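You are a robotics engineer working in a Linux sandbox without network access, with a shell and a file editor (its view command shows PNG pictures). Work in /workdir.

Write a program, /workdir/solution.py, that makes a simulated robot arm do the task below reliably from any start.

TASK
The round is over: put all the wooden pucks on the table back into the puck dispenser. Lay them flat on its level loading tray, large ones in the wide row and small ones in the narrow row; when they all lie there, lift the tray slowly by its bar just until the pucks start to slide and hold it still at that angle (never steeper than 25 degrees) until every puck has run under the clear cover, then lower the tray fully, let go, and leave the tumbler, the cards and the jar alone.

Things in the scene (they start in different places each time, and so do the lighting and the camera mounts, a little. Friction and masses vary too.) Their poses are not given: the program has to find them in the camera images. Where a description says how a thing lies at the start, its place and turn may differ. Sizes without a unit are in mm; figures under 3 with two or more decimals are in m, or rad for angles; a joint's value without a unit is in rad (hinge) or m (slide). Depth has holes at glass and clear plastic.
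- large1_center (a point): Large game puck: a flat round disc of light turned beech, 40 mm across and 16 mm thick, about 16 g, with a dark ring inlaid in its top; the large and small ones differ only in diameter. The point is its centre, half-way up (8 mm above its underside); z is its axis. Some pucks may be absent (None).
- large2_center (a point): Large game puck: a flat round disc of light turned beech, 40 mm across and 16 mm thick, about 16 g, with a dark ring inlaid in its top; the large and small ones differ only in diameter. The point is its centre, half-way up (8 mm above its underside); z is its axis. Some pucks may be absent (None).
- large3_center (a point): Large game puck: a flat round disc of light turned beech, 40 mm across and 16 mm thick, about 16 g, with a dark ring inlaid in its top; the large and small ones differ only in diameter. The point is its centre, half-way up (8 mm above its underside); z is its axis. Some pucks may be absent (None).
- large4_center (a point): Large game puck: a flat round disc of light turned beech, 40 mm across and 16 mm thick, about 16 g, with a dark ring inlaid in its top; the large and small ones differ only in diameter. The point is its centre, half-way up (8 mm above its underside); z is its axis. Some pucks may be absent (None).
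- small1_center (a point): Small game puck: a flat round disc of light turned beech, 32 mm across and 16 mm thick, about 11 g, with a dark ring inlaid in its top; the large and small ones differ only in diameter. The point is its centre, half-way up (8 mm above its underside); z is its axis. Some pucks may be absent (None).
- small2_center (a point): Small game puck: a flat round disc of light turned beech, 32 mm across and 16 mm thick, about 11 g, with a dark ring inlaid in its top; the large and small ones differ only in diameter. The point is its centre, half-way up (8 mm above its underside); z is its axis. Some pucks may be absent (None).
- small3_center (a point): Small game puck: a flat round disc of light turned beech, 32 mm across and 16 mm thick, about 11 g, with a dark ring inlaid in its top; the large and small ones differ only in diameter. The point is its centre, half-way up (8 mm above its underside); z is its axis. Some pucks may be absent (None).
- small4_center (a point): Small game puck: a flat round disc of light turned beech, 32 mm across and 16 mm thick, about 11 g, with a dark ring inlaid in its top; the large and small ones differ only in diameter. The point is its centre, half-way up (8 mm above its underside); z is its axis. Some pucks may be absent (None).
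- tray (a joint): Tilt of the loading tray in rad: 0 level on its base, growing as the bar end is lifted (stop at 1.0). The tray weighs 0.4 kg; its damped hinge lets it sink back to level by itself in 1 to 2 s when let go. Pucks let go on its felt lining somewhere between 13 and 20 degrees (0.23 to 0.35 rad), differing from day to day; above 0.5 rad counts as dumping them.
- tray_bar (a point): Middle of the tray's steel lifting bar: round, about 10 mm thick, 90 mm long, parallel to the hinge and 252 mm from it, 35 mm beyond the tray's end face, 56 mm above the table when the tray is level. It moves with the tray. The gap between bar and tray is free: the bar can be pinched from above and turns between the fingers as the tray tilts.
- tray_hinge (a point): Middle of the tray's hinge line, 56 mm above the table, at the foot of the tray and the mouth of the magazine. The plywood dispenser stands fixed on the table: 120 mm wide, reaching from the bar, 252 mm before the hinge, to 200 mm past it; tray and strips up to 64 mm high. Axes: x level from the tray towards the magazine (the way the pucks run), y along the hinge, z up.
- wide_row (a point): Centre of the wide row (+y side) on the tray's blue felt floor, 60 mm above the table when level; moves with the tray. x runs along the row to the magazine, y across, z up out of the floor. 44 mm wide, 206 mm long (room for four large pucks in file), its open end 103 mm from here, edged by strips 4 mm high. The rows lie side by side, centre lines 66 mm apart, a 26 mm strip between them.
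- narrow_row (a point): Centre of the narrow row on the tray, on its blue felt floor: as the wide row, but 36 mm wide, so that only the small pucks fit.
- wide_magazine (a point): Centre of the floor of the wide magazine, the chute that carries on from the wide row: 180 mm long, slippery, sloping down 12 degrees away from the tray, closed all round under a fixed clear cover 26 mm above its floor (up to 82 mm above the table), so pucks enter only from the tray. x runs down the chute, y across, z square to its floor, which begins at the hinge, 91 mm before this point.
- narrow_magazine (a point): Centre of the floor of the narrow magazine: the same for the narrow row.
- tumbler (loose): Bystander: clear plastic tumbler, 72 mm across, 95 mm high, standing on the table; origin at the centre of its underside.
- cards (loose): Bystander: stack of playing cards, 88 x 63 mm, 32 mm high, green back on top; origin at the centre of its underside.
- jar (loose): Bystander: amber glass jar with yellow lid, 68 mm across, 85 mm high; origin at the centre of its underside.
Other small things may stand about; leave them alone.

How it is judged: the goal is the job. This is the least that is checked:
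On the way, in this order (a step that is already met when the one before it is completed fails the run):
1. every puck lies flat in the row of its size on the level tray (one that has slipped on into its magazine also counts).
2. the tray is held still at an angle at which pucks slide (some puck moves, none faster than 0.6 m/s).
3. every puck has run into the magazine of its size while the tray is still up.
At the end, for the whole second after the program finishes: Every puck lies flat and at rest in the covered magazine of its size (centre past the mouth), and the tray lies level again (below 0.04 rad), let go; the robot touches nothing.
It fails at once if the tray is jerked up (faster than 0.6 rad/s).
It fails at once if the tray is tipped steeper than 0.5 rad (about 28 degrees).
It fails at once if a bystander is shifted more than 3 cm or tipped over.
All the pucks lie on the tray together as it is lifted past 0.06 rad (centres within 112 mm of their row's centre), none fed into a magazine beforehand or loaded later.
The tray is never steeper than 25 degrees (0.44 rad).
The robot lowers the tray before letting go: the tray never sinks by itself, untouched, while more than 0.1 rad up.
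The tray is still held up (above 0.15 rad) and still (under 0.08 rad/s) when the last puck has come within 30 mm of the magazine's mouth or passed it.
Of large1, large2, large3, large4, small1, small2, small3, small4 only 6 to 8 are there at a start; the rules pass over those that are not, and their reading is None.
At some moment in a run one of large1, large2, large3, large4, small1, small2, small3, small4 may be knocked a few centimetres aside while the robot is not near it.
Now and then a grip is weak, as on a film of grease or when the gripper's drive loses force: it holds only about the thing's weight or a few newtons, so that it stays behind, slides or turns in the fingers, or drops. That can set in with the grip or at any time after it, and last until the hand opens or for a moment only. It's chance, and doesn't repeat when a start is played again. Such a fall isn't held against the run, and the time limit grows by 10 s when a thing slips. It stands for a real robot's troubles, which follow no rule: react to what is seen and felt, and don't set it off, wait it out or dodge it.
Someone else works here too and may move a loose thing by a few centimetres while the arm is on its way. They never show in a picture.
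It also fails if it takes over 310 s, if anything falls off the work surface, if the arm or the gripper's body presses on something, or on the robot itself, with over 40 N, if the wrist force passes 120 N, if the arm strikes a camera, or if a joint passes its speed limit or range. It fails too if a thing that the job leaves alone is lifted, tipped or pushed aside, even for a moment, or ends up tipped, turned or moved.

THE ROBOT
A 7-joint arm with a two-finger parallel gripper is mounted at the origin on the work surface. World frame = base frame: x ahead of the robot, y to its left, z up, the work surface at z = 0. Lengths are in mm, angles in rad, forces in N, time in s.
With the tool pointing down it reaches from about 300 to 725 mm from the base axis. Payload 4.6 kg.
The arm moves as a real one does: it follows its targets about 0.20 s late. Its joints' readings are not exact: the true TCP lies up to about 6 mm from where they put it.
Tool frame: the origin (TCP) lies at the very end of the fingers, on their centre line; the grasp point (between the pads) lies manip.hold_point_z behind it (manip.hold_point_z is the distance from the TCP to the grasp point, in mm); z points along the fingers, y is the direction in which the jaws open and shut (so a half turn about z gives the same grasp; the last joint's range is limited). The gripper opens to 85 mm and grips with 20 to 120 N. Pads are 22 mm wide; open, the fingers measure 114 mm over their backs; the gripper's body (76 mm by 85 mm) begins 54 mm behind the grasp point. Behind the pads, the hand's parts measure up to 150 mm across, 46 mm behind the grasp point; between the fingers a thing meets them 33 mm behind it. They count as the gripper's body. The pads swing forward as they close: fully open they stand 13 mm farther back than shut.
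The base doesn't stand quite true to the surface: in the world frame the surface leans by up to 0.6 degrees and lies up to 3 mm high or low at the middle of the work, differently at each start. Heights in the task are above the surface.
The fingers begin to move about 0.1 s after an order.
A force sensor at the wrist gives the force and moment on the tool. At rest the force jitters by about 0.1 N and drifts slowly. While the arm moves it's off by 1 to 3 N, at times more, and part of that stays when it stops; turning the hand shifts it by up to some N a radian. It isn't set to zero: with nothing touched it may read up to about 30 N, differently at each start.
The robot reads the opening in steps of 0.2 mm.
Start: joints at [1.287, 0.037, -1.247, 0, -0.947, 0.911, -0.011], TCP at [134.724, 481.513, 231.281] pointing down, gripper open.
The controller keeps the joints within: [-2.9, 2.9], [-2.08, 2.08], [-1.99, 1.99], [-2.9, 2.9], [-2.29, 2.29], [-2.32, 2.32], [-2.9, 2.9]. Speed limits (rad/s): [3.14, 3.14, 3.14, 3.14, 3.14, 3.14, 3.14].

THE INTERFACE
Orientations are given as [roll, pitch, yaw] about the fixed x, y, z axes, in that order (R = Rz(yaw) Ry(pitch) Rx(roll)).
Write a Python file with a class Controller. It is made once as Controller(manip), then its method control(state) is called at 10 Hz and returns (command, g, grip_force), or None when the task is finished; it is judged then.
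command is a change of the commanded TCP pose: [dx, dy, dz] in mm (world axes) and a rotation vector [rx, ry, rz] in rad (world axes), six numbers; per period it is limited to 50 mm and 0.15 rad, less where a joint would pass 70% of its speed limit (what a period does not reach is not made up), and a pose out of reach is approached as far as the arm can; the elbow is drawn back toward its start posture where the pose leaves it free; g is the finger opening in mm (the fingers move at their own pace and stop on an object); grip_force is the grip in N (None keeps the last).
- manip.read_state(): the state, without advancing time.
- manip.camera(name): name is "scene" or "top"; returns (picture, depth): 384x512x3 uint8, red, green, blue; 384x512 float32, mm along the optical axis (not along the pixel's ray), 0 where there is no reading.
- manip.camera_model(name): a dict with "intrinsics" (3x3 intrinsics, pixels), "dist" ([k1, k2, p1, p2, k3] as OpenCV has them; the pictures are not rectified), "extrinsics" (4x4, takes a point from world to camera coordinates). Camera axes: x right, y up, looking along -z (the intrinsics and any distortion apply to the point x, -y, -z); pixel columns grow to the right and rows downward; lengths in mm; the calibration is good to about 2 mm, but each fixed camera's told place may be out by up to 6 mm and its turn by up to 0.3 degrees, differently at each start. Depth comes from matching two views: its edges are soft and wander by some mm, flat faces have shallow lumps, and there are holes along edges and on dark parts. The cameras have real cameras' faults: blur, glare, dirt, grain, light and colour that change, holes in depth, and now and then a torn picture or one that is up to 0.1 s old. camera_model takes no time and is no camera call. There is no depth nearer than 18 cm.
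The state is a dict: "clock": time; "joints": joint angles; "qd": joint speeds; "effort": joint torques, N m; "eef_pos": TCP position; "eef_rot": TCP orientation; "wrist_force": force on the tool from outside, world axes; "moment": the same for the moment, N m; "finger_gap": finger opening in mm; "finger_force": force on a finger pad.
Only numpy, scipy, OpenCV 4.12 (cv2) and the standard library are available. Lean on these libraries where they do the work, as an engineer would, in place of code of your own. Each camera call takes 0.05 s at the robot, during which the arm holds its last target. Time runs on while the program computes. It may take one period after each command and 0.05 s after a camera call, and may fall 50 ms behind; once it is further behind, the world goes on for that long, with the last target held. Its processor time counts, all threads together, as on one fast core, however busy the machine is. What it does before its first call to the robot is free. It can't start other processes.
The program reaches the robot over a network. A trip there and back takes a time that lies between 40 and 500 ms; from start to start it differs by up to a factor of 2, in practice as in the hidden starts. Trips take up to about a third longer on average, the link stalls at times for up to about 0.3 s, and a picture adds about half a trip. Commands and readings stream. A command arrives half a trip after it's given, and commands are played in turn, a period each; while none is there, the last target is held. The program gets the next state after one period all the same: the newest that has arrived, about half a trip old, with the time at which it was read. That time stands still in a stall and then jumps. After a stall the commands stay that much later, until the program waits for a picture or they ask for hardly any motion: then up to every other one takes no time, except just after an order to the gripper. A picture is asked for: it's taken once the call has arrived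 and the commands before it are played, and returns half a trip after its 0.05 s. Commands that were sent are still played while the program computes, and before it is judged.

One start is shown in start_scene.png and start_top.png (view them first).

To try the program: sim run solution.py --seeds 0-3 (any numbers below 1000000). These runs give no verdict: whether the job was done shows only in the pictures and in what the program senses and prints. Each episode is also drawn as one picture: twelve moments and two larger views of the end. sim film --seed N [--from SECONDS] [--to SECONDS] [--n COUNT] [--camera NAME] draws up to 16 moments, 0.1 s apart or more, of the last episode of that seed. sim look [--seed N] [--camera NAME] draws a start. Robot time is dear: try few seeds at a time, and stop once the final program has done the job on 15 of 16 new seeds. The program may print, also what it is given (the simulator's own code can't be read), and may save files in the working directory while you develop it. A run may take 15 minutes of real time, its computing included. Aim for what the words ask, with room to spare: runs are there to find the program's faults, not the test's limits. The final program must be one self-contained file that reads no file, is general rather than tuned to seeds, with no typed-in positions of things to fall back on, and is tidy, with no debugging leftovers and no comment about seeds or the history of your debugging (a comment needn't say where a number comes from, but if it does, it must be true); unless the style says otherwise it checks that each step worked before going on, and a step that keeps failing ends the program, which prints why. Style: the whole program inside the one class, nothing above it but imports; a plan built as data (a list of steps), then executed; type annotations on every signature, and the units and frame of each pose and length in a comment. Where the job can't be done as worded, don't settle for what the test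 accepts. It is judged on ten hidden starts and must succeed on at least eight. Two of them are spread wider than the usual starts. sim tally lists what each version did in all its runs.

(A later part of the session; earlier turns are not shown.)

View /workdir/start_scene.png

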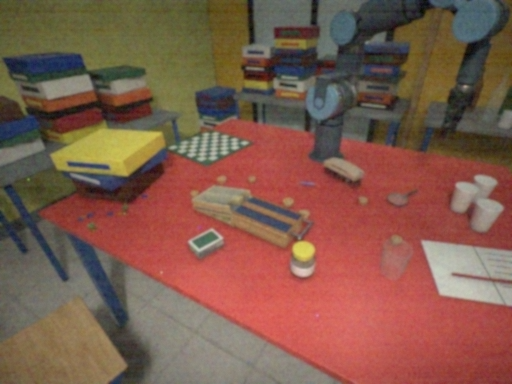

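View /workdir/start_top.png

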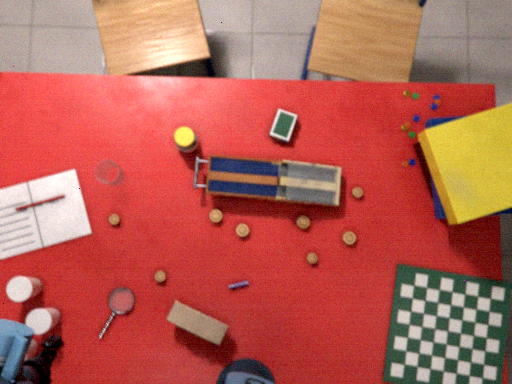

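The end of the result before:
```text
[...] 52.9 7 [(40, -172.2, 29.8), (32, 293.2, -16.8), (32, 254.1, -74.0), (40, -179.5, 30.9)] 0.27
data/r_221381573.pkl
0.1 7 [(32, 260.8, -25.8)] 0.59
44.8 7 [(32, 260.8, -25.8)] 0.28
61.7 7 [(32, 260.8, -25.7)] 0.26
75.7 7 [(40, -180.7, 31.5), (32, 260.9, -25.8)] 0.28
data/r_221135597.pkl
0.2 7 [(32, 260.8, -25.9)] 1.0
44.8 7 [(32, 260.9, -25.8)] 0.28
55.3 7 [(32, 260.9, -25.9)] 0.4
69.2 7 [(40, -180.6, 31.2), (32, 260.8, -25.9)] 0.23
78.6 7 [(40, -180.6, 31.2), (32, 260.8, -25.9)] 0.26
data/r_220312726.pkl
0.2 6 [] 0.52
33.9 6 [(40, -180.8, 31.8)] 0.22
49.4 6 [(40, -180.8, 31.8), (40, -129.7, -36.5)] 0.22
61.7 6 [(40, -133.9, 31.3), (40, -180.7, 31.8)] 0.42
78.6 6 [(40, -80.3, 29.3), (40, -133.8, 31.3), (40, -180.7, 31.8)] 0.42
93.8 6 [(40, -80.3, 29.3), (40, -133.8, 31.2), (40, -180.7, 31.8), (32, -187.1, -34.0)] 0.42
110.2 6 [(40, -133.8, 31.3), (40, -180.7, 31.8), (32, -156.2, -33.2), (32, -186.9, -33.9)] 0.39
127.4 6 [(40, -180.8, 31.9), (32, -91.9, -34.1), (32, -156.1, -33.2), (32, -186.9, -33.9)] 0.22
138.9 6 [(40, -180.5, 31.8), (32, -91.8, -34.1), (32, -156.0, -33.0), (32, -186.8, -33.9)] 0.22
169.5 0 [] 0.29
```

```bash
cd /workdir; PYTHONPATH=dev python3 - <<'E'
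from ed import *
F('_find_pucks','    def _sample','''
    def _find_pucks(self, colour: np.ndarray, heights: np.ndarray) -> list[dict]:
        """Find wood-coloured spots that the backdrop lacks, and keep those shaped like pucks."""
        both = np.array([colour, self._backdrop(colour)])
        red, green, blue = np.moveaxis(both, -1, 0)
        xy = self._ground(self.THICKNESS)
        # Each cue is a pair of maps: this picture and its backdrop. Lightness tells pucks from
        # felt and table, hue holds up in shadow, and height stands in where glare drowns both.
        lightness, hue = 2.0 * green - blue, 120.0 * green / (red + 15.0)
        glare = np.clip((green[1] - 190.0) / 50.0, 0.0, 1.0) * ~self._over_dispenser(xy, 20.0)
        lightness[0] += 5.0 * glare * np.clip(np.nan_to_num(heights), 0.0, 20.0)
        change = np.maximum(lightness[0] - lightness[1], -30.0)
        change += np.clip(hue[0] - hue[1], 0.0, 60.0) * ~self.dispenser
        spots = cv2.GaussianBlur(change, (0, 0), 3.0) - cv2.GaussianBlur(change, (0, 0), 6.0)
        peaks = np.argwhere((spots == ndimage.maximum_filter(spots, 9)) & (spots > 6.0)
                            & self._in_reach(xy))
        pucks = []
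        for index, peak in enumerate(peaks):
            # The pixels round this peak that are nearer to it than to any other.
            window = np.clip(peak + np.mgrid[-9:10, -9:10].reshape(2, -1).T,
                             0, np.array(spots.shape) - 1)
            distances = np.linalg.norm(window[:, None] - peaks, axis=2)
            own = (distances.argmin(axis=1) == index) & (distances[:, index] < 9.5)
            core, patch = tuple(window[distances[:, index] < 2.9].T), tuple(window[own].T)
            level = self._spot_level(tuple(peak), core, patch, colour, heights)
            if level is None:
                continue
            bloom = 3.0 * (green[0][core].mean() > 250.0)  # mm that overexposure adds to a puck
            for cue in (lightness, hue):
                puck = self._measure_puck(tuple(peak), core, patch, cue, *level, bloom)
                if puck is not None:
                    pucks.append(puck)
                    break
        return pucks

    def _spot_level(self, peak: tuple, core: tuple, patch: tuple, colour: np.ndarray,
                    heights: np.ndarray) -> Optional[tuple[float, float]]:
        """Height of a spot's support and its own height on it (mm), if it could be a puck.

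        `peak`, `core` and `patch` index the spot's middle pixel, middle and surroundings.
        """
        above_tray = self._ground(self.FLOOR + 10.0, peak)
        support = self.FLOOR if self._over_dispenser(above_tray, 0.0) else 0.0
        over_magazine = support > 0.0 and self._to_tray(self.tray_seen, above_tray)[0] > 0.0
        red, green, blue = tint = colour[core].mean(axis=0)
        if green > red + 5.0 or blue > green + 5.0:
            return None
        readings = heights[core][np.isfinite(heights[core])]
        if len(readings) <= 8:  # a hole in the depth: colour alone has to decide
            wooden = self._warmth(tint) > 0.05 and green > blue + 12.0
            return (support, self.THICKNESS) if wooden and not over_magazine else None
        top = float(np.median(readings))
        if top < self.FLOOR - 12.0:
            support = 0.0
        standing = top - support
        proud = top - np.nanpercentile(heights[patch], 25) > 6.0
        furniture = support == 0.0 and top > 20.0 and np.median(self.first_heights[core]) > 26.0
        return (support, standing) if 8.0 < standing < 48.0 and proud and not furniture else None

    def _measure_puck(self, peak: tuple, core: tuple, patch: tuple, cue: np.ndarray,
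                      support: float, standing: float, bloom: float) -> Optional[dict]:
        """The puck at a spot, if the cue shows the outline of one, flat or on its edge."""
        top = support + (self.THICKNESS if standing < 24.0 else standing)
        points = self._ground(top - 2.0, patch)  # a little of the puck's side shows too
        centre, diameter, misfit = self._fit_disc(points, cue[0][patch], cue[1][patch],
                                                  self._ground(top - 2.0, peak))
        diameter -= bloom
        change = cue[0] - cue[1]
        halfway = (change[core].mean() + np.percentile(change[patch], 20)) / 2
        bright = points[change[patch] > halfway]
        if len(bright) < 20:
            return None
        spreads, directions = np.linalg.eigh(np.cov(bright.T))
        stretch = spreads[1] / max(spreads[0], 1.0)
        if standing > 20.0 and 1.9 < stretch < 8.0 and 20.0 < diameter < 32.0:  # on its edge
            size = self.LARGE if standing > 29.0 else self.SMALL  # soft depth shaves off the rim
            return {"xy": centre, "top": support + size, "size": size, "laid": False,
                    "axis": np.arctan2(directions[1, 0], directions[0, 0])}
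        if standing < 39.0 and stretch < 1.9 and misfit < 0.55 and 26.0 < diameter < 48.0:
            size = self.LARGE if diameter > 36.0 else self.SMALL
            return {"xy": centre, "top": top, "size": size, "laid": False, "axis": None}
        return None
''')
W()
t=open('dev/t6.py').read()
t=t.replace("if -200<p[0]<-60 and -110<p[1]<-55:","if eval(sys.argv[2]):").replace("'top','diam","'standing','diam").replace("c._photograph(3)","c._photograph(3)").replace("h=c._heights(d);a=","if len(G)==1: m.q=list(q);col,d=c._photograph(3)\nh=c._heights(d);a=").replace("x[150:240,170:270]","x[eval(sys.argv[3])]")
open('dev/t6.py','w').write(t)
E
export OMP_NUM_THREADS=1; python3 dev/t6.py data/r_221684426.pkl "-200<p[0]<-60 and -110<p[1]<-55" "np.s_[150:240,170:270]"| head -12;  python3 dev/t6.py $(ls data/s_* | sed -n 17p) "p[0]<-380" "np.s_[170:260,60:160]"
```

View /workdir/pics/z.png

```text
0.1417 7
    [-149.92  -85.68] 897 False {'standing': np.float64(15.66), 'diameter': np.float64(27.31), 'misfit': np.float64(0.58), 'stretch': np.float64(1.69), 'centre': array([541.53, 154.85])}
    [-149.92  -85.68] 896 True {'standing': np.float64(15.66), 'diameter': np.float64(40.8), 'misfit': np.float64(0.46), 'stretch': np.float64(1.22), 'centre': array([550.36, 153.32])}
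40.7583 7
    [-149.92  -85.68] 897 False {'standing': np.float64(15.0), 'diameter': np.float64(27.51), 'misfit': np.float64(0.59), 'stretch': np.float64(1.46), 'centre': array([541.67, 154.82])}
    [-149.92  -85.68] 896 True {'standing': np.float64(15.0), 'diameter': np.float64(41.11), 'misfit': np.float64(0.45), 'stretch': np.float64(1.14), 'centre': array([550.64, 153.42])}
58.4 7
    [-150.59  -82.55] 897 False {'standing': np.float64(16.12), 'diameter': np.float64(35.37), 'misfit': np.float64(0.62), 'stretch': np.float64(1.27), 'centre': array([545.85, 154.23])}
    [-150.59  -82.55] 896 True {'standing': np.float64(16.12), 'diameter': np.float64(40.28), 'misfit': np.float64(0.48), 'stretch': np.float64(1.15), 'centre': array([549.7 , 153.04])}
    [-113.07  -75.07] 896 True {'standing': np.float64(16.02), 'diameter': np.float64(30.66), 'misfit': np.float64(0.34), 'stretch': np.float64(1.17), 'centre': array([546.73, 117.09])}
77.8833 7
    [-150.59  -82.55] 897 False {'standing': np.float64(17.73), 'diameter': np.float64(37.23), 'misfit': np.float64(0.62), 'stretch': np.float64(1.36), 'centre': array([547.25, 153.84])}
    [-442.76  -46.19] 897 False {'standing': np.float64(16.51), 'diameter': np.float64(33.64), 'misfit': np.float64(0.33), 'stretch': np.float64(1.91), 'centre': array([453.25, 462.65])}
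    [-442.76  -46.19] 897 False {'standing': np.float64(16.51), 'diameter': np.float64(33.59), 'misfit': np.float64(0.42), 'stretch': np.float64(2.3), 'centre': array([453.51, 462.65])}
0 5
```

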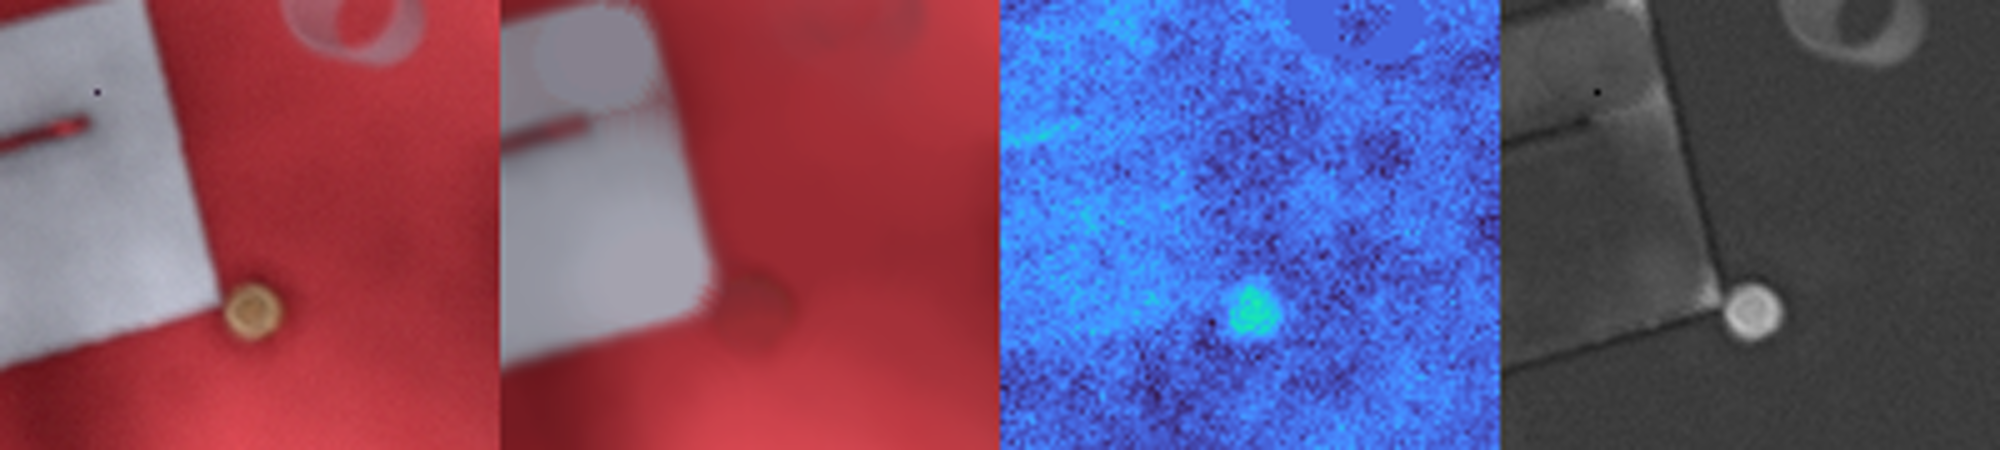

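```bash
cd /workdir; PYTHONPATH=dev python3 - <<'E'
from ed import *
R('''            for cue in (lightness, hue):
                puck = self._measure_puck(tuple(peak), core, patch, cue, *level, bloom)
                if puck is not None:
                    pucks.append(puck)
                    break
''','''            for cue, worst_fit in ((lightness, 0.38), (hue, 0.52), (lightness, 0.6)):
                puck, misfit = self._measure_puck(tuple(peak), core, patch, cue, *level, bloom)
                if puck is not None and misfit < worst_fit:
                    pucks.append(puck)
                    break
''')
R('''                      support: float, standing: float, bloom: float) -> Optional[dict]:
        """The puck at a spot, if the cue shows the outline of one, flat or on its edge."""''','''                      support: float, standing: float,
                      bloom: float) -> tuple[Optional[dict], float]:
        """The puck, flat or on edge, that the cue outlines at a spot (or None), and the misfit."""''')
R('''        if len(bright) < 20:
            return None
''','''        if len(bright) < 20:
            return None, misfit
''')
R('''directions[0, 0])}
        if standing < 39.0 and stretch < 1.9 and misfit < 0.55 and 26.0 < diameter < 48.0:''','''directions[0, 0])}, 0.0
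        if standing < 39.0 and stretch < 2.6 and 26.0 < diameter < 48.0:''')
R('''"axis": None}
        return None
''','''"axis": None}, misfit
        return None, misfit
''')
W()
for f in ('dev/t3.py','dev/t6.py'):
    t=open(f).read().replace("arg is not None","arg[0] is not None");open(f,'w').write(t)
E
export OMP_NUM_THREADS=1; python3 dev/t3.py | sed 's/\[[^]]*\]//' | cut -c1-50;  python3 dev/t2.py data/r_221684426.pkl data/r_219978056.pkl data/r_219763143.pkl data/r_221381573.pkl data/r_221135597.pkl data/r_220312726.pkl data/r_220312681.pkl data/r_220312599.pkl data/r_219479663.pkl data/r_219978059.pkl data/r_219479860.pkl| awk '/data/{print "";printf $0" ";next}{printf $2"("$NF") "}'; echo;  cat solution.py dev/tail.py dev/wall.py | sed 's/TMAX=150/TMAX=300/' > dev/run.py; sim run dev/run.py --seeds 15 | cut -c1-250
```

```text
0  7 3 [25. 25. 25. 19. 25. 25. 25.]
1  8 4 [25. 25. 25. 22. 25. 25. 25. 25.]
2  7 4 [25. 25. 25. 25. 25. 25. 25.]
3  7 4 [25. 25. 25. 25. 25. 25. 25.]
4  7 4 [25. 25. 25. 25. 25. 25. 25.]
5  7 4 [25. 25. 25. 25. 25. 25. 25.]
6  8 4 [25. 25. 25. 25. 25. 25. 25. 25.]
7  6 3 [25. 23. 25. 25. 25. 25.]
8  8 4 [25. 25. 25. 25. 25. 25. 25. 25.]
9  6 3 [25. 25. 25. 25. 25. 25.]
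10  7 3 [25. 25. 25. 25. 25. 25. 25.]
11  6 3 [25. 25. 25. 25. 25. 25.]
12  8 4 [25. 25. 25. 25. 25. 25. 25. 25.]
13  8 4 [25. 25. 25. 25. 25. 25. 25. 25.]
14  8 4 [25. 25. 25. 25. 25. 25. 25. 25.]
15  8 4 [25. 25. 24. 25. 25. 25. 25. 25.]
16  6 2 [25. 15. 19. 25. 25. 25.]
17  8 4 [14. 22. 25. 25. 25. 25. 25. 25.]
18  6 2 [25. 25. 25. 25. 25. 25.]
19  8 4 [25. 22. 25. 25. 25. 25. 25. 25.]
20  8 4 [25. 15.  6. 18. 25. 25. 25. 25.]
21  6 2 [25. 25. 14. 11. 25. 25.]
22  8 4 [25. 25. 25. 25. 25. 25. 25. 25.]
23  6 3 [25. 11. 20. 25. 25. 25.]
24  6 3 [11. 25. 25. 25. 25. 25.]
25  6 3 [25. 25. 25. 25.  9.  9.]
26  7 3 [17. 16. 25. 25. 22. 25. 25.]
27  6 3 [25. 25. 25. 25. 25. 25.]
28  6 3 [25. 25. 25. 25. 25. 25.]
29  8 4 [22.  9. 25. 25. 25. 25. 25. 25.]
 [42.3   0.65  1.91 24.31] [37.14 37.18 37.61 33.6

data/r_221684426.pkl 7(1.49) 7(0.44) 7(0.44) 7(0.43) 7(0.47) 7(0.46) 7(0.45) 7(5.12) 
data/r_219978056.pkl 7(1.14) 7(0.53) 7(0.39) 7(0.42) 7(0.43) 7(0.48) 7(0.58) 7(0.48) 0(0.59) 
data/r_219763143.pkl 7(1.04) 7(0.46) 7(0.43) 
data/r_221381573.pkl 7(0.91) 7(0.3) 7(0.33) 7(0.29) 
data/r_221135597.pkl 7(0.66) 7(0.24) 7(0.28) 7(0.27) 7(0.41) 
data/r_220312726.pkl 6(0.61) 6(0.24) 6(0.22) 6(0.24) 6(0.27) 6(0.33) 6(0.2) 6(0.28) 6(0.27) 0(0.33) 
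data/r_220312681.pkl 8(0.6) 8(0.3) 8(0.33) 8(0.33) 8(0.25) 8(0.28) 8(0.29) 8(0.27) 8(0.27) 8(0.32) 8(0.26) 1(0.32) 
data/r_220312599.pkl 7(0.56) 7(0.35) 7(0.33) 7(0.52) 7(0.41) 7(0.43) 7(0.47) 7(0.5) 7(0.5) 7(0.54) 0(0.45) 
data/r_219479663.pkl 7(0.98) 7(0.31) 7(0.23) 7(0.27) 7(0.25) 7(0.26) 7(0.28) 7(0.35) 7(0.25) 7(0.26) 0(0.48) 
data/r_219978059.pkl 8(1.22) 8(0.5) 8(0.25) 8(0.45) 8(0.51) 8(0.47) 8(0.39) 8(0.45) 8(0.42) 0(0.59) 
data/r_219479860.pkl 8(2.5) 8(0.31) 8(0.27) 8(0.3) 8(0.29) 8(0.3) 8(0.45) 8(0.43) 8(0.38) 0(0.38) 
seed 15: ran (214.65 s, 1.16 s of it while the program computed)
  peaks (forces smoothed over 0.04 s; joint_speed as a share of its limit): {'wrist_N': 27.5, 'joint_speed': 0.57}; upsets: ['small1 knocked at 35.2 s']
  printed:
    /workdir/data/r_222346320.pkl
    0.0   seen 7 []
    22.3 tray [599.9   -7.77  -1.75] arm-seen [-1.91 -4.68 -1.79] floor [-6.17 -3.74 53.91] cam slope -8.445741644732431 shift -2.7
    22.3 grasp [-400.09 -217.49] 40.0 [-1.75  0.   62.   25.  ]
    40.6 grasp [-149.8   -77.35] 40.0 [-3.32  6.   62.    3.35]
    59.1 picked [543.18 149.97] (40.0, 6.0, np.float64(6.0)) gap 38.0 shift -2.3 placed [-176.     31.01] excess 8.0
    61.4 grasp [429.47   8.52] 32.0 [-1.75  0.   54.   25.  ]
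    81.3 grasp [-109.53  -74.9 ] 32.0 [-3.32  6.   54.    0.9 ]
    101.0 picked [538.29 109.92] (32.0, 6.0, np.float64(6.0)) gap 29.8 shift -2.0 placed [-180.    -34.99] excess 7.8
    103.0 grasp [ 208.39 -142.5 ] 40.0 [-1.75  0.   62.   25.  ]
    116.8 picked [ 420.07 -191.55] (40.0, 6.0, np.float64(0.0)) gap 38.0 shift -1.5 placed [-132.48   31.  ] excess 1.6
    119.0 grasp [352.83  19.45] 40.0 [-1.75  0.   62.   25.  ]
    134.3 picked [ 553.15 -362.95] (40.0, 6.0, np.float64(0.0)) gap 38.0 shift -1.6 placed [-86.  31.] excess 1.4
    136.6 grasp [ 376.42 -140.75] 40.0 [-1.75  0.   62.   25.  ]
    151.5 picked [ 391.33 -357.11] (40.0, 6.0, np.float64(0.0)) gap 38.0 shift -1.5 placed [-38.  31.] excess 1.4
    153.8 grasp [-168.2  -262.13] 32.0 [-1.75  0.   54.   25.  ]
    166.0 picked [370.7  200.49] (32.0, 6.0, np.float64(0.0)) gap 29.8 shift -1.7 placed [-138.  -35.] excess 1.5
    168.0 grasp [  61.33 -142.61] 32.0 [-0.7  0.  54.  25. ]
    181.4 picked [446.62 -46.9 ] (32.0, 6.0, np.float64(0.0)) gap 29.8 shift -1.5 placed [-90. -35.] excess 1.4
    183.5   seen 7 [(40, -178.3, 31.4), (40, -134.4, 31.1), (40, -89.0, 31.5), (40, -40.5, 31.4), (32, -184.5, -34.5), (32, -137.2, -34.6), (32, -90.4, -34.6)]
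    206.2 pour 0.165:0 0.165:0 0.172:0 0.179:0 0.186:0 0.193:0 0.200:0 0.207:0 0.214:0 0.221:0 0.221:0* 0.221:0* 0.221:1* 0.221:1* 0.221:1 0.221:1 0.221:1 bar off [-252.74   -0.  ]
    210.8 lowered dz 2.6
    212.9   seen 0 []
    Done: 7 pucks have run into the magazines and the tray is level
seed 15 drawn, picture: /workdir/pics/film_60_15.png
1 run
```

```bash
cd /workdir; cat > dev/t7.py <<'E'
import sys,pickle,glob,numpy as np
sys.path.insert(0,'.')
from solution import Controller
np.set_printoptions(precision=2,suppress=True,linewidth=200)
class M:
    def __init__(s,d): s.d=d;s.q=[]
    def camera_model(s,n): return s.d['models'][n]
    def camera(s,n): return s.q.pop(0)
class C(Controller):
    def _measure_puck(s,peak,core,patch,cue,sup,st,bl):
        r=super()._measure_puck(peak,core,patch,cue,sup,st,bl)
        if r[0] and (r[1]>.36 or r[0]['top'] not in (16,76) or not 10<st<21): s.o.append((s._to_tray(s.tray_seen,r[0]['xy']),r[0]['xy'],round(sup),round(st,1),round(r[1],2),r[0]['axis'] is not None))
        return r
for f in sorted(glob.glob('data/[sr]_*')):
    try:r=pickle.load(open(f,'rb'))
    except Exception: continue
    m=M(r);c=C(m);c.target=np.array([134,481,231,1.3]);G={}
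    for t,n,tilt,im,d in r['pics']:
        if n=='top' and tilt==0:G.setdefault(t,[]).append((im,d.astype('f4')))
    for i,(t,q) in enumerate(G.items()):
        m.q=list(q);c.o=[]
        if i==0:list(c._survey())
        elif len(q)>=3: c._read_scene(*c._photograph(3))
        if c.o or len(c.pucks) not in (0,c.total):print(f,t,len(c.pucks),c.total,c.o)
E
OMP_NUM_THREADS=1 python3 dev/t7.py | sed 's/array//g;s/np.float64//g' | cut -c1-260
```

```text
data/r_218599834.pkl 140.6833 7 7 [(([-449.56, -526.04]), ([183.05, 437.9 ]), 0, 10.1, (0.78), False), (([-449.56, -526.04]), ([183.05, 437.9 ]), 0, 10.1, (0.78), False)]
data/r_219763143.pkl 52.925 7 7 [(([-172.16,   29.82]), ([703.78,  57.72]), 60, 31.7, (0.22), False), (([ 119.3 , -232.11]), ([ 392.38, -180.17]), 0, 15.0, (0.36), False)]
data/r_219978056.pkl 34.3667 7 7 [(([292.62, -15.58]), ([ 572.62, -390.88]), 0, 15.4, (0.45), False), (([292.15, -16.26]), ([ 572.04, -390.29]), 0, 15.4, (0.73), False), (([292.62, -15.58]), ([ 572.62, -390.88]), 0, 15.4, (0.45), False), (([254.43, -72.34]), (
data/r_219978056.pkl 99.375 7 7 [(([293.45, -15.93]), ([ 572.13, -391.63]), 0, 21.1, (0.32), False), (([254.06, -72.5 ]), ([ 523.87, -342.4 ]), 0, 15.8, (0.4), False), (([254.13, -74.17]), ([ 522.22, -342.15]), 0, 15.8, (0.42), False)]
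data/r_219978056.pkl 165.5417 0 7 [(([ 32.64, -11.82]), ([ 624.72, -136.14]), 60, 14.4, (0.98), False)]
data/r_219978059.pkl 0.0833 8 8 [(([114.45, 117.54]), ([ 730.25, -112.41]), 0, 25.9, (0.65), False)]
data/r_219978059.pkl 29.8167 8 8 [(([114.56, 116.8 ]), ([ 729.51, -112.47]), 0, 28.0, (0.65), False)]
data/r_219978059.pkl 45.2 8 8 [(([114.65, 117.13]), ([ 729.82, -112.58]), 0, 25.7, (0.65), False)]
data/r_219978059.pkl 62.2167 8 8 [(([114.67, 117.19]), ([ 729.89, -112.6 ]), 0, 26.4, (0.64), False)]
data/r_219978059.pkl 94.9083 8 8 [(([114.43, 117.1 ]), ([ 729.82, -112.35]), 0, 27.6, (0.65), False)]
data/r_219978059.pkl 108.6083 8 8 [(([114.5 , 117.82]), ([ 730.52, -112.49]), 0, 25.5, (0.65), False)]
data/r_219978059.pkl 123.5583 8 8 [(([114.6, 117.4]), ([ 730.1 , -112.56]), 0, 25.6, (0.65), False)]
data/r_219978059.pkl 165.825 0 8 [(([114.64, 117.12]), ([ 729.82, -112.57]), 0, 26.3, (0.65), False)]
data/r_220312681.pkl 0.3083 8 8 [(([123.05, 127.48]), ([729.22, -88.82]), 0, 25.6, 0.0, True)]
data/r_220312681.pkl 31.4167 8 8 [(([123.12, 127.75]), ([729.49, -88.86]), 0, 24.3, 0.0, True)]
data/r_220312681.pkl 43.375 8 8 [(([123.65, 129.42]), ([731.2 , -89.27]), 0, 23.1, 0.0, True), (([164.63, -83.57]), ([ 522.06, -146.76]), 0, 13.2, (0.52), False)]
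data/r_220312681.pkl 58.5417 8 8 [(([123.84, 129.87]), ([731.66, -89.42]), 0, 23.2, 0.0, True), (([164.34, -82.2 ]), ([ 523.41, -146.37]), 0, 16.5, (0.49), False), (([164.  , -81.13]), ([ 524.45, -145.94]), 0, 16.5, (0.36), False)]
data/r_220312681.pkl 78.0833 8 8 [(([123.65, 129.48]), ([731.26, -89.26]), 0, 23.8, 0.0, True)]
data/r_220312681.pkl 95.7 8 8 [(([123.76, 129.41]), ([731.2 , -89.38]), 0, 21.9, 0.0, True)]
data/r_220312681.pkl 108.0083 8 8 [(([123.86, 129.92]), ([731.71, -89.44]), 0, 23.2, 0.0, True), (([-31.22,  31.25]), ([621.23,  57.46]), 60, 21.1, (0.13), False)]
data/r_220312681.pkl 122.6917 8 8 [(([123.01, 127.51]), ([729.24, -88.78]), 0, 25.4, 0.0, True)]
data/r_220312681.pkl 137.0083 8 8 [(([123.18, 127.89]), ([729.64, -88.92]), 0, 24.0, 0.0, True)]
data/r_220312681.pkl 153.4083 8 8 [(([123.68, 129.67]), ([731.45, -89.27]), 0, 22.7, 0.0, True)]
data/r_220312681.pkl 164.5083 8 8 [(([123.06, 127.68]), ([729.42, -88.81]), 0, 24.4, 0.0, True)]
data/r_220312681.pkl 188.0917 1 8 [(([123.26, 127.98]), ([729.73, -88.99]), 0, 24.1, 0.0, True)]
data/r_221135597.pkl 44.775 7 7 [(([-385.06, -295.61]), ([429.81, 294.63]), 0, 26.5, 0.0, True)]
data/r_221135597.pkl 55.2583 7 7 [(([-370.86, -307.9 ]), ([415.27, 282.76]), 0, 27.4, 0.0, True)]
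data/r_221135597.pkl 69.175 7 7 [(([-371.32, -307.99]), ([415.26, 283.23]), 0, 24.8, 0.0, True)]
data/r_221135597.pkl 78.6167 7 7 [(([-360.45, -321.82]), ([399.77, 274.89]), 0, 23.2, 0.0, True)]
data/r_221136240.pkl 46.5 6 6 [(([-45.61, -92.02]), ([559.42, -11.27]), 0, 14.4, (0.37), False), (([ 268.61, -158.93]), ([ 441.47, -310.1 ]), 0, 33.5, 0.0, True)]
data/r_221136240.pkl 59.9333 6 6 [(([ 260.77, -176.83]), ([ 425.12, -299.4 ]), 0, 33.0, 0.0, True)]
data/r_221136240.pkl 60.9 6 6 [(([-45.51, -92.09]), ([559.34, -11.35]), 0, 13.7, (0.38), False), (([ 260.41, -176.75]), ([ 425.26, -299.06]), 0, 34.5, 0.0, True)]
data/r_221136240.pkl 72.725 6 6 [(([-45.71, -92.19]), ([559.27, -11.14]), 0, 15.9, (0.37), False), (([ 268.12, -159.61]), ([ 440.9, -309.5]), 0, 34.5, 0.0, True)]
data/r_221136240.pkl 73.5583 6 6 [(([-45.54, -92.24]), ([559.19, -11.3 ]), 0, 16.0, (0.37), False), (([ 267.79, -159.55]), ([ 441.  , -309.18]), 0, 35.1, 0.0, True)]
data/r_221381573.pkl 44.8167 7 7 [(([-385.54, -295.14]), ([430.37, 295.04]), 0, 26.9, 0.0, True)]
data/r_221684426.pkl 40.7583 7 7 [(([-149.47,  -86.63]), ([541.53, 154.85]), 0, 15.7, (0.58), False), (([-149.54,  -77.66]), ([550.36, 153.32]), 0, 15.7, (0.46), False)]
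data/r_221684426.pkl 58.4 7 7 [(([-149.46,  -86.48]), ([541.67, 154.82]), 0, 15.0, (0.59), False), (([-149.69,  -77.41]), ([550.64, 153.42]), 0, 15.0, (0.45), False)]
data/r_221684426.pkl 77.8833 7 7 [(([-149.63,  -82.27]), ([545.85, 154.23]), 0, 16.1, (0.62), False), (([-149.15,  -78.27]), ([549.7 , 153.04]), 0, 16.1, (0.48), False)]
data/r_221684426.pkl 94.525 7 7 [(([-149.5 ,  -80.82]), ([547.25, 153.84]), 0, 17.7, (0.62), False), (([-149.28,  -78.23]), ([549.76, 153.16]), 0, 17.7, (0.48), False)]
data/r_221684426.pkl 112.0833 7 7 [(([-113.27,  -74.56]), ([546.9 , 117.08]), 0, 15.6, (0.41), False), (([-113.54,  -73.74]), ([547.76, 117.2 ]), 0, 15.6, (0.41), False), (([-150.04,  -86.18]), ([542.07, 155.34]), 0, 13.7, (0.58), False), (([-149.1 ,  -76.97])
data/r_221684426.pkl 129.0667 7 7 [(([-149.64,  -82.1 ]), ([546.01, 154.21]), 0, 14.9, (0.62), False), (([-149.14,  -78.49]), ([549.48, 153.07]), 0, 14.9, (0.51), False)]
data/r_221684426.pkl 143.05 7 7 [(([-113.38,  -74.42]), ([547.06, 117.16]), 0, 14.9, (0.42), False), (([-113.67,  -73.68]), ([547.83, 117.31]), 0, 14.9, (0.42), False), (([-150.07,  -86.12]), ([542.14, 155.35]), 0, 14.7, (0.58), False), (([-149.32,  -77.34]), 
data/r_222346320.pkl 40.6083 7 7 [(([-149.62,  -86.35]), ([541.81, 154.93]), 0, 15.8, (0.57), False), (([-149.8 ,  -77.35]), ([550.7 , 153.48]), 0, 15.8, (0.44), False)]
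data/r_222346320.pkl 81.275 7 7 [(([ 376.48, -140.83]), ([ 393.76, -352.84]), 0, 21.7, (0.18), False)]
data/s_1799219251.004.pkl 0 8 8 [(([114.63, 117.67]), ([ 730.34, -112.64]), 0, 24.3, (0.65), False)]
```

```bash
cd /workdir; PYTHONPATH=dev python3 - <<'E'
from ed import *
R('''        proud = top - np.nanpercentile(heights[patch], 25) > 6.0
        furniture = support == 0.0 and top > 20.0 and np.median(self.first_heights[core]) > 26.0
        return (support, standing) if 8.0 < standing < 48.0 and proud and not furniture else None
''','''        if not 8.0 < standing < 48.0 or top - np.nanpercentile(heights[patch], 25) < 6.0:
            return None
        if support == 0.0 and self.bystanders[core].any():
            return None
        # A spot too tall for a lone flat puck has to be plainly wooden as well.
        return None if standing > 23.0 and self._warmth(tint) < 0.14 else (support, standing)
''')
R('''        self.first_heights = np.zeros(0)  # mm above the table at each of its pixels
        self.dispenser = np.zeros(0)  # mask of the dispenser's pixels in it
''','''        self.dispenser = np.zeros(0)  # mask of the dispenser's pixels in it
        self.bystanders = np.zeros(0)  # mask of everything else in it that is taller than a puck
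''')
R('''        self.tray_seen = self._find_tray(colour, self._heights(depth))
''','''        heights = self._heights(depth)
        self.tray_seen = self._find_tray(colour, heights)
''')
R('''        self.first_heights = np.nan_to_num(self._heights(depth))
''','''        tall = ndimage.binary_opening((heights > 26.0) & ~self.dispenser, iterations=2)
        self.bystanders = ndimage.binary_dilation(tall, iterations=2)
''')
R('self.THICKNESS if standing < 24.0','self.THICKNESS if standing < 26.0')
W()
E
OMP_NUM_THREADS=1 python3 dev/t7.py | sed 's/array//g;s/np.float64//g' | cut -c1-130 | grep -v 221684426; awk 'length>100' solution.py; sim run solution.py --seeds 100-107 | cut -c1-250
```

```text
data/r_218599834.pkl 140.6833 7 7 [(([-449.56, -526.04]), ([183.05, 437.9 ]), 0, 10.1, (0.78), False), (([-449.56, -526.04]), ([18
data/r_219763143.pkl 52.925 7 7 [(([-172.16,   29.82]), ([703.78,  57.72]), 60, 31.7, (0.22), False), (([ 119.3 , -232.11]), ([ 39
data/r_219978056.pkl 34.3667 7 7 [(([292.62, -15.58]), ([ 572.62, -390.88]), 0, 15.4, (0.45), False), (([292.15, -16.26]), ([ 572.
data/r_219978056.pkl 99.375 7 7 [(([-29.66, -57.24]), ([591.69, -66.48]), 0, 40.8, 0.0, True), (([293.45, -15.93]), ([ 572.13, -39
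data/r_219978056.pkl 165.5417 0 7 [(([ 32.64, -11.82]), ([ 624.72, -136.14]), 60, 14.4, (0.98), False)]
data/r_220312681.pkl 43.375 8 8 [(([164.63, -83.57]), ([ 522.06, -146.76]), 0, 13.2, (0.52), False)]
data/r_220312681.pkl 58.5417 8 8 [(([164.34, -82.2 ]), ([ 523.41, -146.37]), 0, 16.5, (0.49), False), (([164.  , -81.13]), ([ 524.
data/r_220312681.pkl 108.0083 8 8 [(([-31.22,  31.25]), ([621.23,  57.46]), 60, 21.1, (0.13), False)]
data/r_221135597.pkl 44.775 7 7 [(([-385.06, -295.61]), ([429.81, 294.63]), 0, 26.5, 0.0, True)]
data/r_221135597.pkl 55.2583 7 7 [(([-370.86, -307.9 ]), ([415.27, 282.76]), 0, 27.4, 0.0, True)]
data/r_221135597.pkl 69.175 7 7 [(([-373.13, -308.26]), ([415.31, 285.05]), 0, 24.8, 0.0, True)]
data/r_221135597.pkl 78.6167 7 7 [(([-360.45, -321.82]), ([399.77, 274.89]), 0, 23.2, 0.0, True)]
data/r_221136240.pkl 46.5 6 6 [(([-45.61, -92.02]), ([559.42, -11.27]), 0, 14.4, (0.37), False), (([ 268.61, -158.93]), ([ 441.47,
data/r_221136240.pkl 59.9333 6 6 [(([ 260.77, -176.83]), ([ 425.12, -299.4 ]), 0, 33.0, 0.0, True)]
data/r_221136240.pkl 60.9 6 6 [(([-45.51, -92.09]), ([559.34, -11.35]), 0, 13.7, (0.38), False), (([ 260.41, -176.75]), ([ 425.26,
data/r_221136240.pkl 72.725 6 6 [(([-45.71, -92.19]), ([559.27, -11.14]), 0, 15.9, (0.37), False), (([ 268.12, -159.61]), ([ 440.9
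data/r_221136240.pkl 73.5583 6 6 [(([-45.54, -92.24]), ([559.19, -11.3 ]), 0, 16.0, (0.37), False), (([ 267.79, -159.55]), ([ 441.
data/r_221381573.pkl 44.8167 7 7 [(([-385.54, -295.14]), ([430.37, 295.04]), 0, 26.9, 0.0, True)]
data/r_222346320.pkl 40.6083 7 7 [(([-149.62,  -86.35]), ([541.81, 154.93]), 0, 15.8, (0.57), False), (([-149.8 ,  -77.35]), ([550
data/r_222346320.pkl 81.275 7 7 [(([ 376.48, -140.83]), ([ 393.76, -352.84]), 0, 21.7, (0.18), False)]
seed 100: ran (164.75 s, 1.35 s of it while the program computed)
  peaks (forces smoothed over 0.04 s; joint_speed as a share of its limit): {'wrist_N': 31.05, 'joint_speed': 0.52}; upsets: ['small4 knocked at 8.1 s']
  printed:
    Done: 7 pucks have run into the magazines and the tray is level
seed 101: ran (161.41 s, 1.19 s of it while the program computed)
  peaks (forces smoothed over 0.04 s; joint_speed as a share of its limit): {'wrist_N': 43.99, 'joint_speed': 0.38}; upsets: ['large3 knocked at 33.7 s']
  printed:
    49 s, trying to lay every puck in its row: the grip is too weak to carry the puck
    Done: 6 pucks have run into the magazines and the tray is level
seed 102: ran (176.09 s, 1.34 s of it while the program computed)
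  peaks (forces smoothed over 0.04 s; joint_speed as a share of its limit): {'wrist_N': 30.25, 'joint_speed': 0.51}; upsets: ['large2 was moved 26 mm at 2.6 s', 'small1 knocked at 10.8 s']
  printed:
    29 s, trying to lay every puck in its row: the fingers closed on no puck
    121 s, trying to lay every puck in its row: the grip is too weak to carry the puck
    Done: 6 pucks have run into the magazines and the tray is level
seed 103: ran (151.92 s, 1.23 s of it while the program computed)
  peaks (forces smoothed over 0.04 s; joint_speed as a share of its limit): {'wrist_N': 31.68, 'joint_speed': 0.53}; upsets: ['large1 was moved 18 mm at 14.9 s', 'small1 knocked at 23.4 s']
  printed:
    26 s, trying to lay every puck in its row: a finger came down on something
    Done: 6 pucks have run into the magazines and the tray is level
seed 104: ran (170.12 s, 0.9 s of it while the program computed)
  peaks (forces smoothed over 0.04 s; joint_speed as a share of its limit): {'wrist_N': 27.22, 'joint_speed': 0.38}; upsets: ['large1 knocked at 31.1 s']
  printed:
    Done: 7 pucks have run into the magazines and the tray is level
seed 105: ran (195.4 s, 1.57 s of it while the program computed)
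  peaks (forces smoothed over 0.04 s; joint_speed as a share of its limit): {'wrist_N': 33.67, 'joint_speed': 0.54}; upsets: ['large4 knocked at 29.1 s', 'large1 was moved 29 mm at 52.4 s']
  printed:
    30 s, trying to lay every puck in its row: the grip is too weak to carry the puck
    Done: 8 pucks have run into the magazines and the tray is level
seed 106: ran (169.39 s, 1.28 s of it while the program computed)
  peaks (forces smoothed over 0.04 s; joint_speed as a share of its limit): {'wrist_N': 32.08, 'joint_speed': 0.37}; upsets: ['large2 knocked at 58.3 s']
  printed:
    99 s, trying to lay every puck in its row: the grip is too weak to carry the puck
    Done: 6 pucks have run into the magazines and the tray is level
seed 107: ran (151.7 s, 1.13 s of it while the program computed)
  peaks (forces smoothed over 0.04 s; joint_speed as a share of its limit): {'wrist_N': 37.68, 'joint_speed': 0.52}; upsets: ['large3 knocked at 51.3 s']
  printed:
    Done: 6 pucks have run into the magazines and the tray is level
seed 100 drawn, picture: /workdir/pics/film_68_100.png
seed 101 drawn, picture: /workdir/pics/film_68_101.png
seed 102 drawn, picture: /workdir/pics/film_68_102.png
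seed 103 drawn, picture: /workdir/pics/film_68_103.png
seed 104 drawn, picture: /workdir/pics/film_68_104.png
seed 105 drawn, picture: /workdir/pics/film_68_105.png
seed 106 drawn, picture: /workdir/pics/film_68_106.png
seed 107 drawn, picture: /workdir/pics/film_68_107.png
8 run
```

```bash
cd /workdir; sim run solution.py --seeds 108-115 | grep -v drawn | cut -c1-250; python3 - <<'E'
import cv2,glob,numpy as np
o=[]
for s in range(100,116):
    a=cv2.imread(sorted(glob.glob(f'pics/film_*_{s}.png'))[-1])[790:1050,110:530].copy()
    a=cv2.resize(a,None,fx=1.18,fy=1.18,interpolation=cv2.INTER_CUBIC);cv2.putText(a,str(s),(4,18),0,.6,(255,255,255),2);o.append(a)
cv2.imwrite('pics/z.png',np.vstack([np.hstack(o[i:i+4]) for i in range(0,16,4)]))
E
```

View /workdir/pics/z.png

```text
seed 108: ran (162.2 s, 0.87 s of it while the program computed)
  peaks (forces smoothed over 0.04 s; joint_speed as a share of its limit): {'wrist_N': 31.61, 'joint_speed': 0.53}; upsets: ['large1 was moved 27 mm at 2.2 s', 'small1 knocked at 53.9 s']
  printed:
    Done: 7 pucks have run into the magazines and the tray is level
seed 109: ran (181.45 s, 1.46 s of it while the program computed)
  peaks (forces smoothed over 0.04 s; joint_speed as a share of its limit): {'wrist_N': 54.09, 'joint_speed': 0.56}
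  printed:
    36 s, trying to lay every puck in its row: the grip is too weak to carry the puck
    50 s, trying to lay every puck in its row: the puck slipped out on the way
    Done: 6 pucks have run into the magazines and the tray is level
seed 110: ran (205.5 s, 1.33 s of it while the program computed)
  peaks (forces smoothed over 0.04 s; joint_speed as a share of its limit): {'wrist_N': 33.02, 'joint_speed': 0.58}; upsets: ['small1 knocked at 48.8 s']
  printed:
    149 s, trying to lay every puck in its row: the grip is too weak to carry the puck
    Done: 8 pucks have run into the magazines and the tray is level
seed 111: ran (162.67 s, 0.93 s of it while the program computed)
  peaks (forces smoothed over 0.04 s; joint_speed as a share of its limit): {'wrist_N': 31.98, 'joint_speed': 0.37}; upsets: ['large1 knocked at 12.8 s']
  printed:
    100 s, trying to lay every puck in its row: the fingers closed on no puck
    Done: 6 pucks have run into the magazines and the tray is level
seed 112: ran (187.83 s, 1.22 s of it while the program computed)
  peaks (forces smoothed over 0.04 s; joint_speed as a share of its limit): {'wrist_N': 31.58, 'joint_speed': 0.46}; upsets: ['large2 knocked at 53.8 s']
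  printed:
    Done: 8 pucks have run into the magazines and the tray is level
seed 113: ran (158.47 s, 0.78 s of it while the program computed)
  peaks (forces smoothed over 0.04 s; joint_speed as a share of its limit): {'wrist_N': 26.76, 'joint_speed': 0.53}
  printed:
    Done: 7 pucks have run into the magazines and the tray is level
seed 114: ran (175.84 s, 1.05 s of it while the program computed)
  peaks (forces smoothed over 0.04 s; joint_speed as a share of its limit): {'wrist_N': 26.66, 'joint_speed': 0.54}; upsets: ['large2 knocked at 8.9 s']
  printed:
    123 s, trying to lay every puck in its row: the grip is too weak to carry the puck
    Done: 7 pucks have run into the magazines and the tray is level
seed 115: ran (173.17 s, 1.12 s of it while the program computed)
  peaks (forces smoothed over 0.04 s; joint_speed as a share of its limit): {'wrist_N': 26.3, 'joint_speed': 0.4}; upsets: ['large1 knocked at 35.4 s']
  printed:
    Done: 8 pucks have run into the magazines and the tray is level
8 run
```

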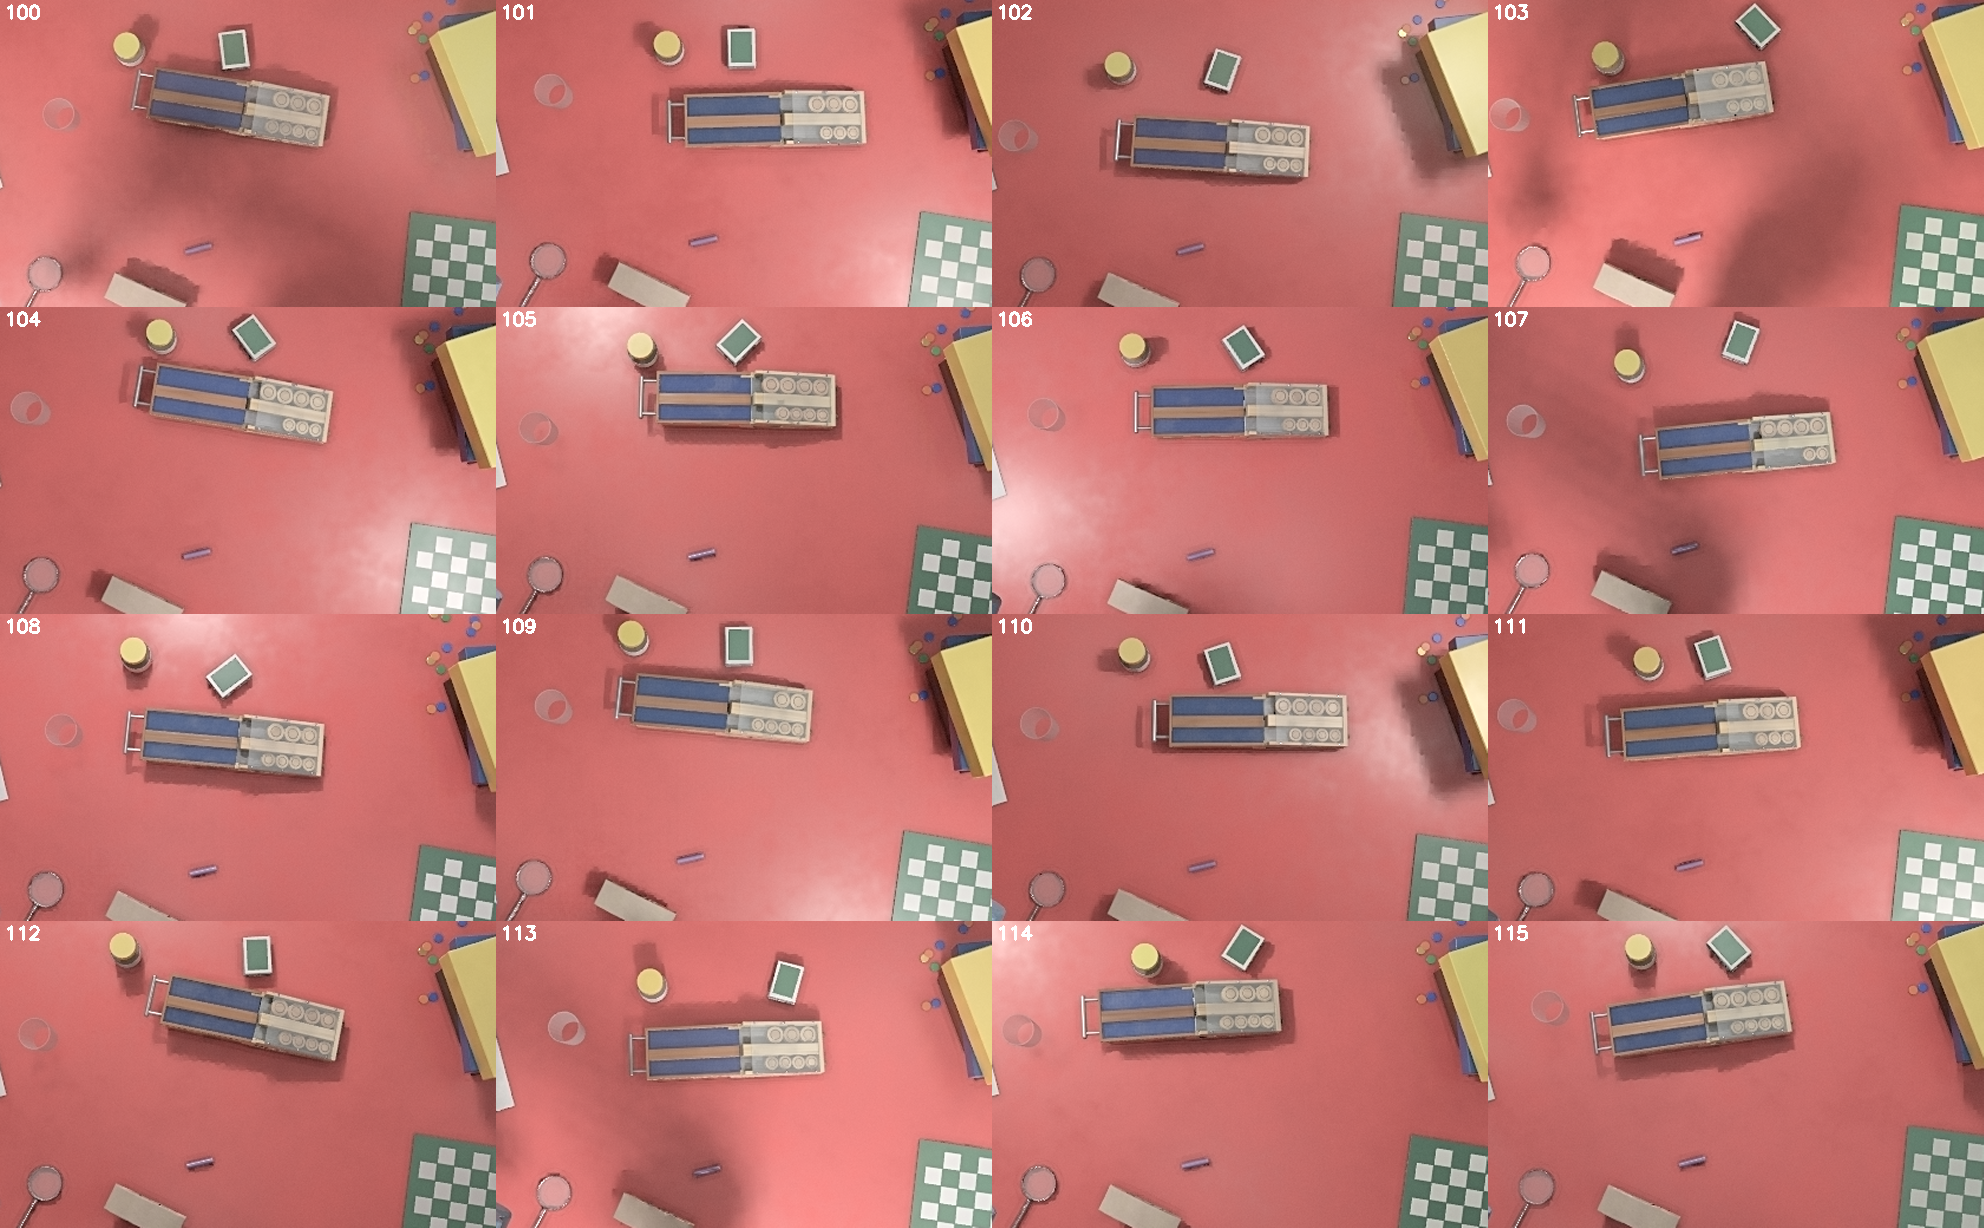

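```bash
cd /workdir; sim tally | tail -8 | cut -c1-220; grep -nE "seed|debug|open\(|pickle|TODO" solution.py; wc -l solution.py; python3 - <<'E'
import ast
t=ast.parse(open('solution.py').read());print([type(n).__name__ for n in t.body])
print([f.name for f in ast.walk(t) if isinstance(f,ast.FunctionDef) and (f.returns is None or any(a.annotation is None and a.arg!='self' for a in f.args.args))])
E
rm -rf data __pycache__
```

```text
version 10, dev/run.py: 3 runs, on seeds 40-42; peak wrist force 36 N, highest fall 95 mm, largest shift of a thing to be left alone 0 mm
version 11, dev/run.py: 1 runs, on seeds 19; peak wrist force 33 N, highest fall 0 mm, largest shift of a thing to be left alone 0 mm
version 12, dev/run.py: 1 runs, on seeds 19; peak wrist force 23 N, highest fall 0 mm, largest shift of a thing to be left alone 1 mm
version 13, dev/run.py: 2 runs, on seeds 19,21; peak wrist force 33 N, highest fall 0 mm, largest shift of a thing to be left alone 0 mm
version 14, dev/run.py: 2 runs, on seeds 19,21; peak wrist force 35 N, highest fall 4 mm, largest shift of a thing to be left alone 0 mm
version 15, dev/run.py: 1 runs, on seeds 15; peak wrist force 27 N, highest fall 2 mm, largest shift of a thing to be left alone 0 mm
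version 16, dev/run.py: 1 runs, on seeds 15; peak wrist force 28 N, highest fall 1 mm, largest shift of a thing to be left alone 0 mm
version 17, solution.py as it stands: 16 runs, on seeds 100-115; peak wrist force 54 N, highest fall 20 mm, largest shift of a thing to be left alone 0 mm
992 solution.py
['Import', 'ImportFrom', 'Import', 'Import', 'ImportFrom', 'ImportFrom', 'ClassDef']
[]
```

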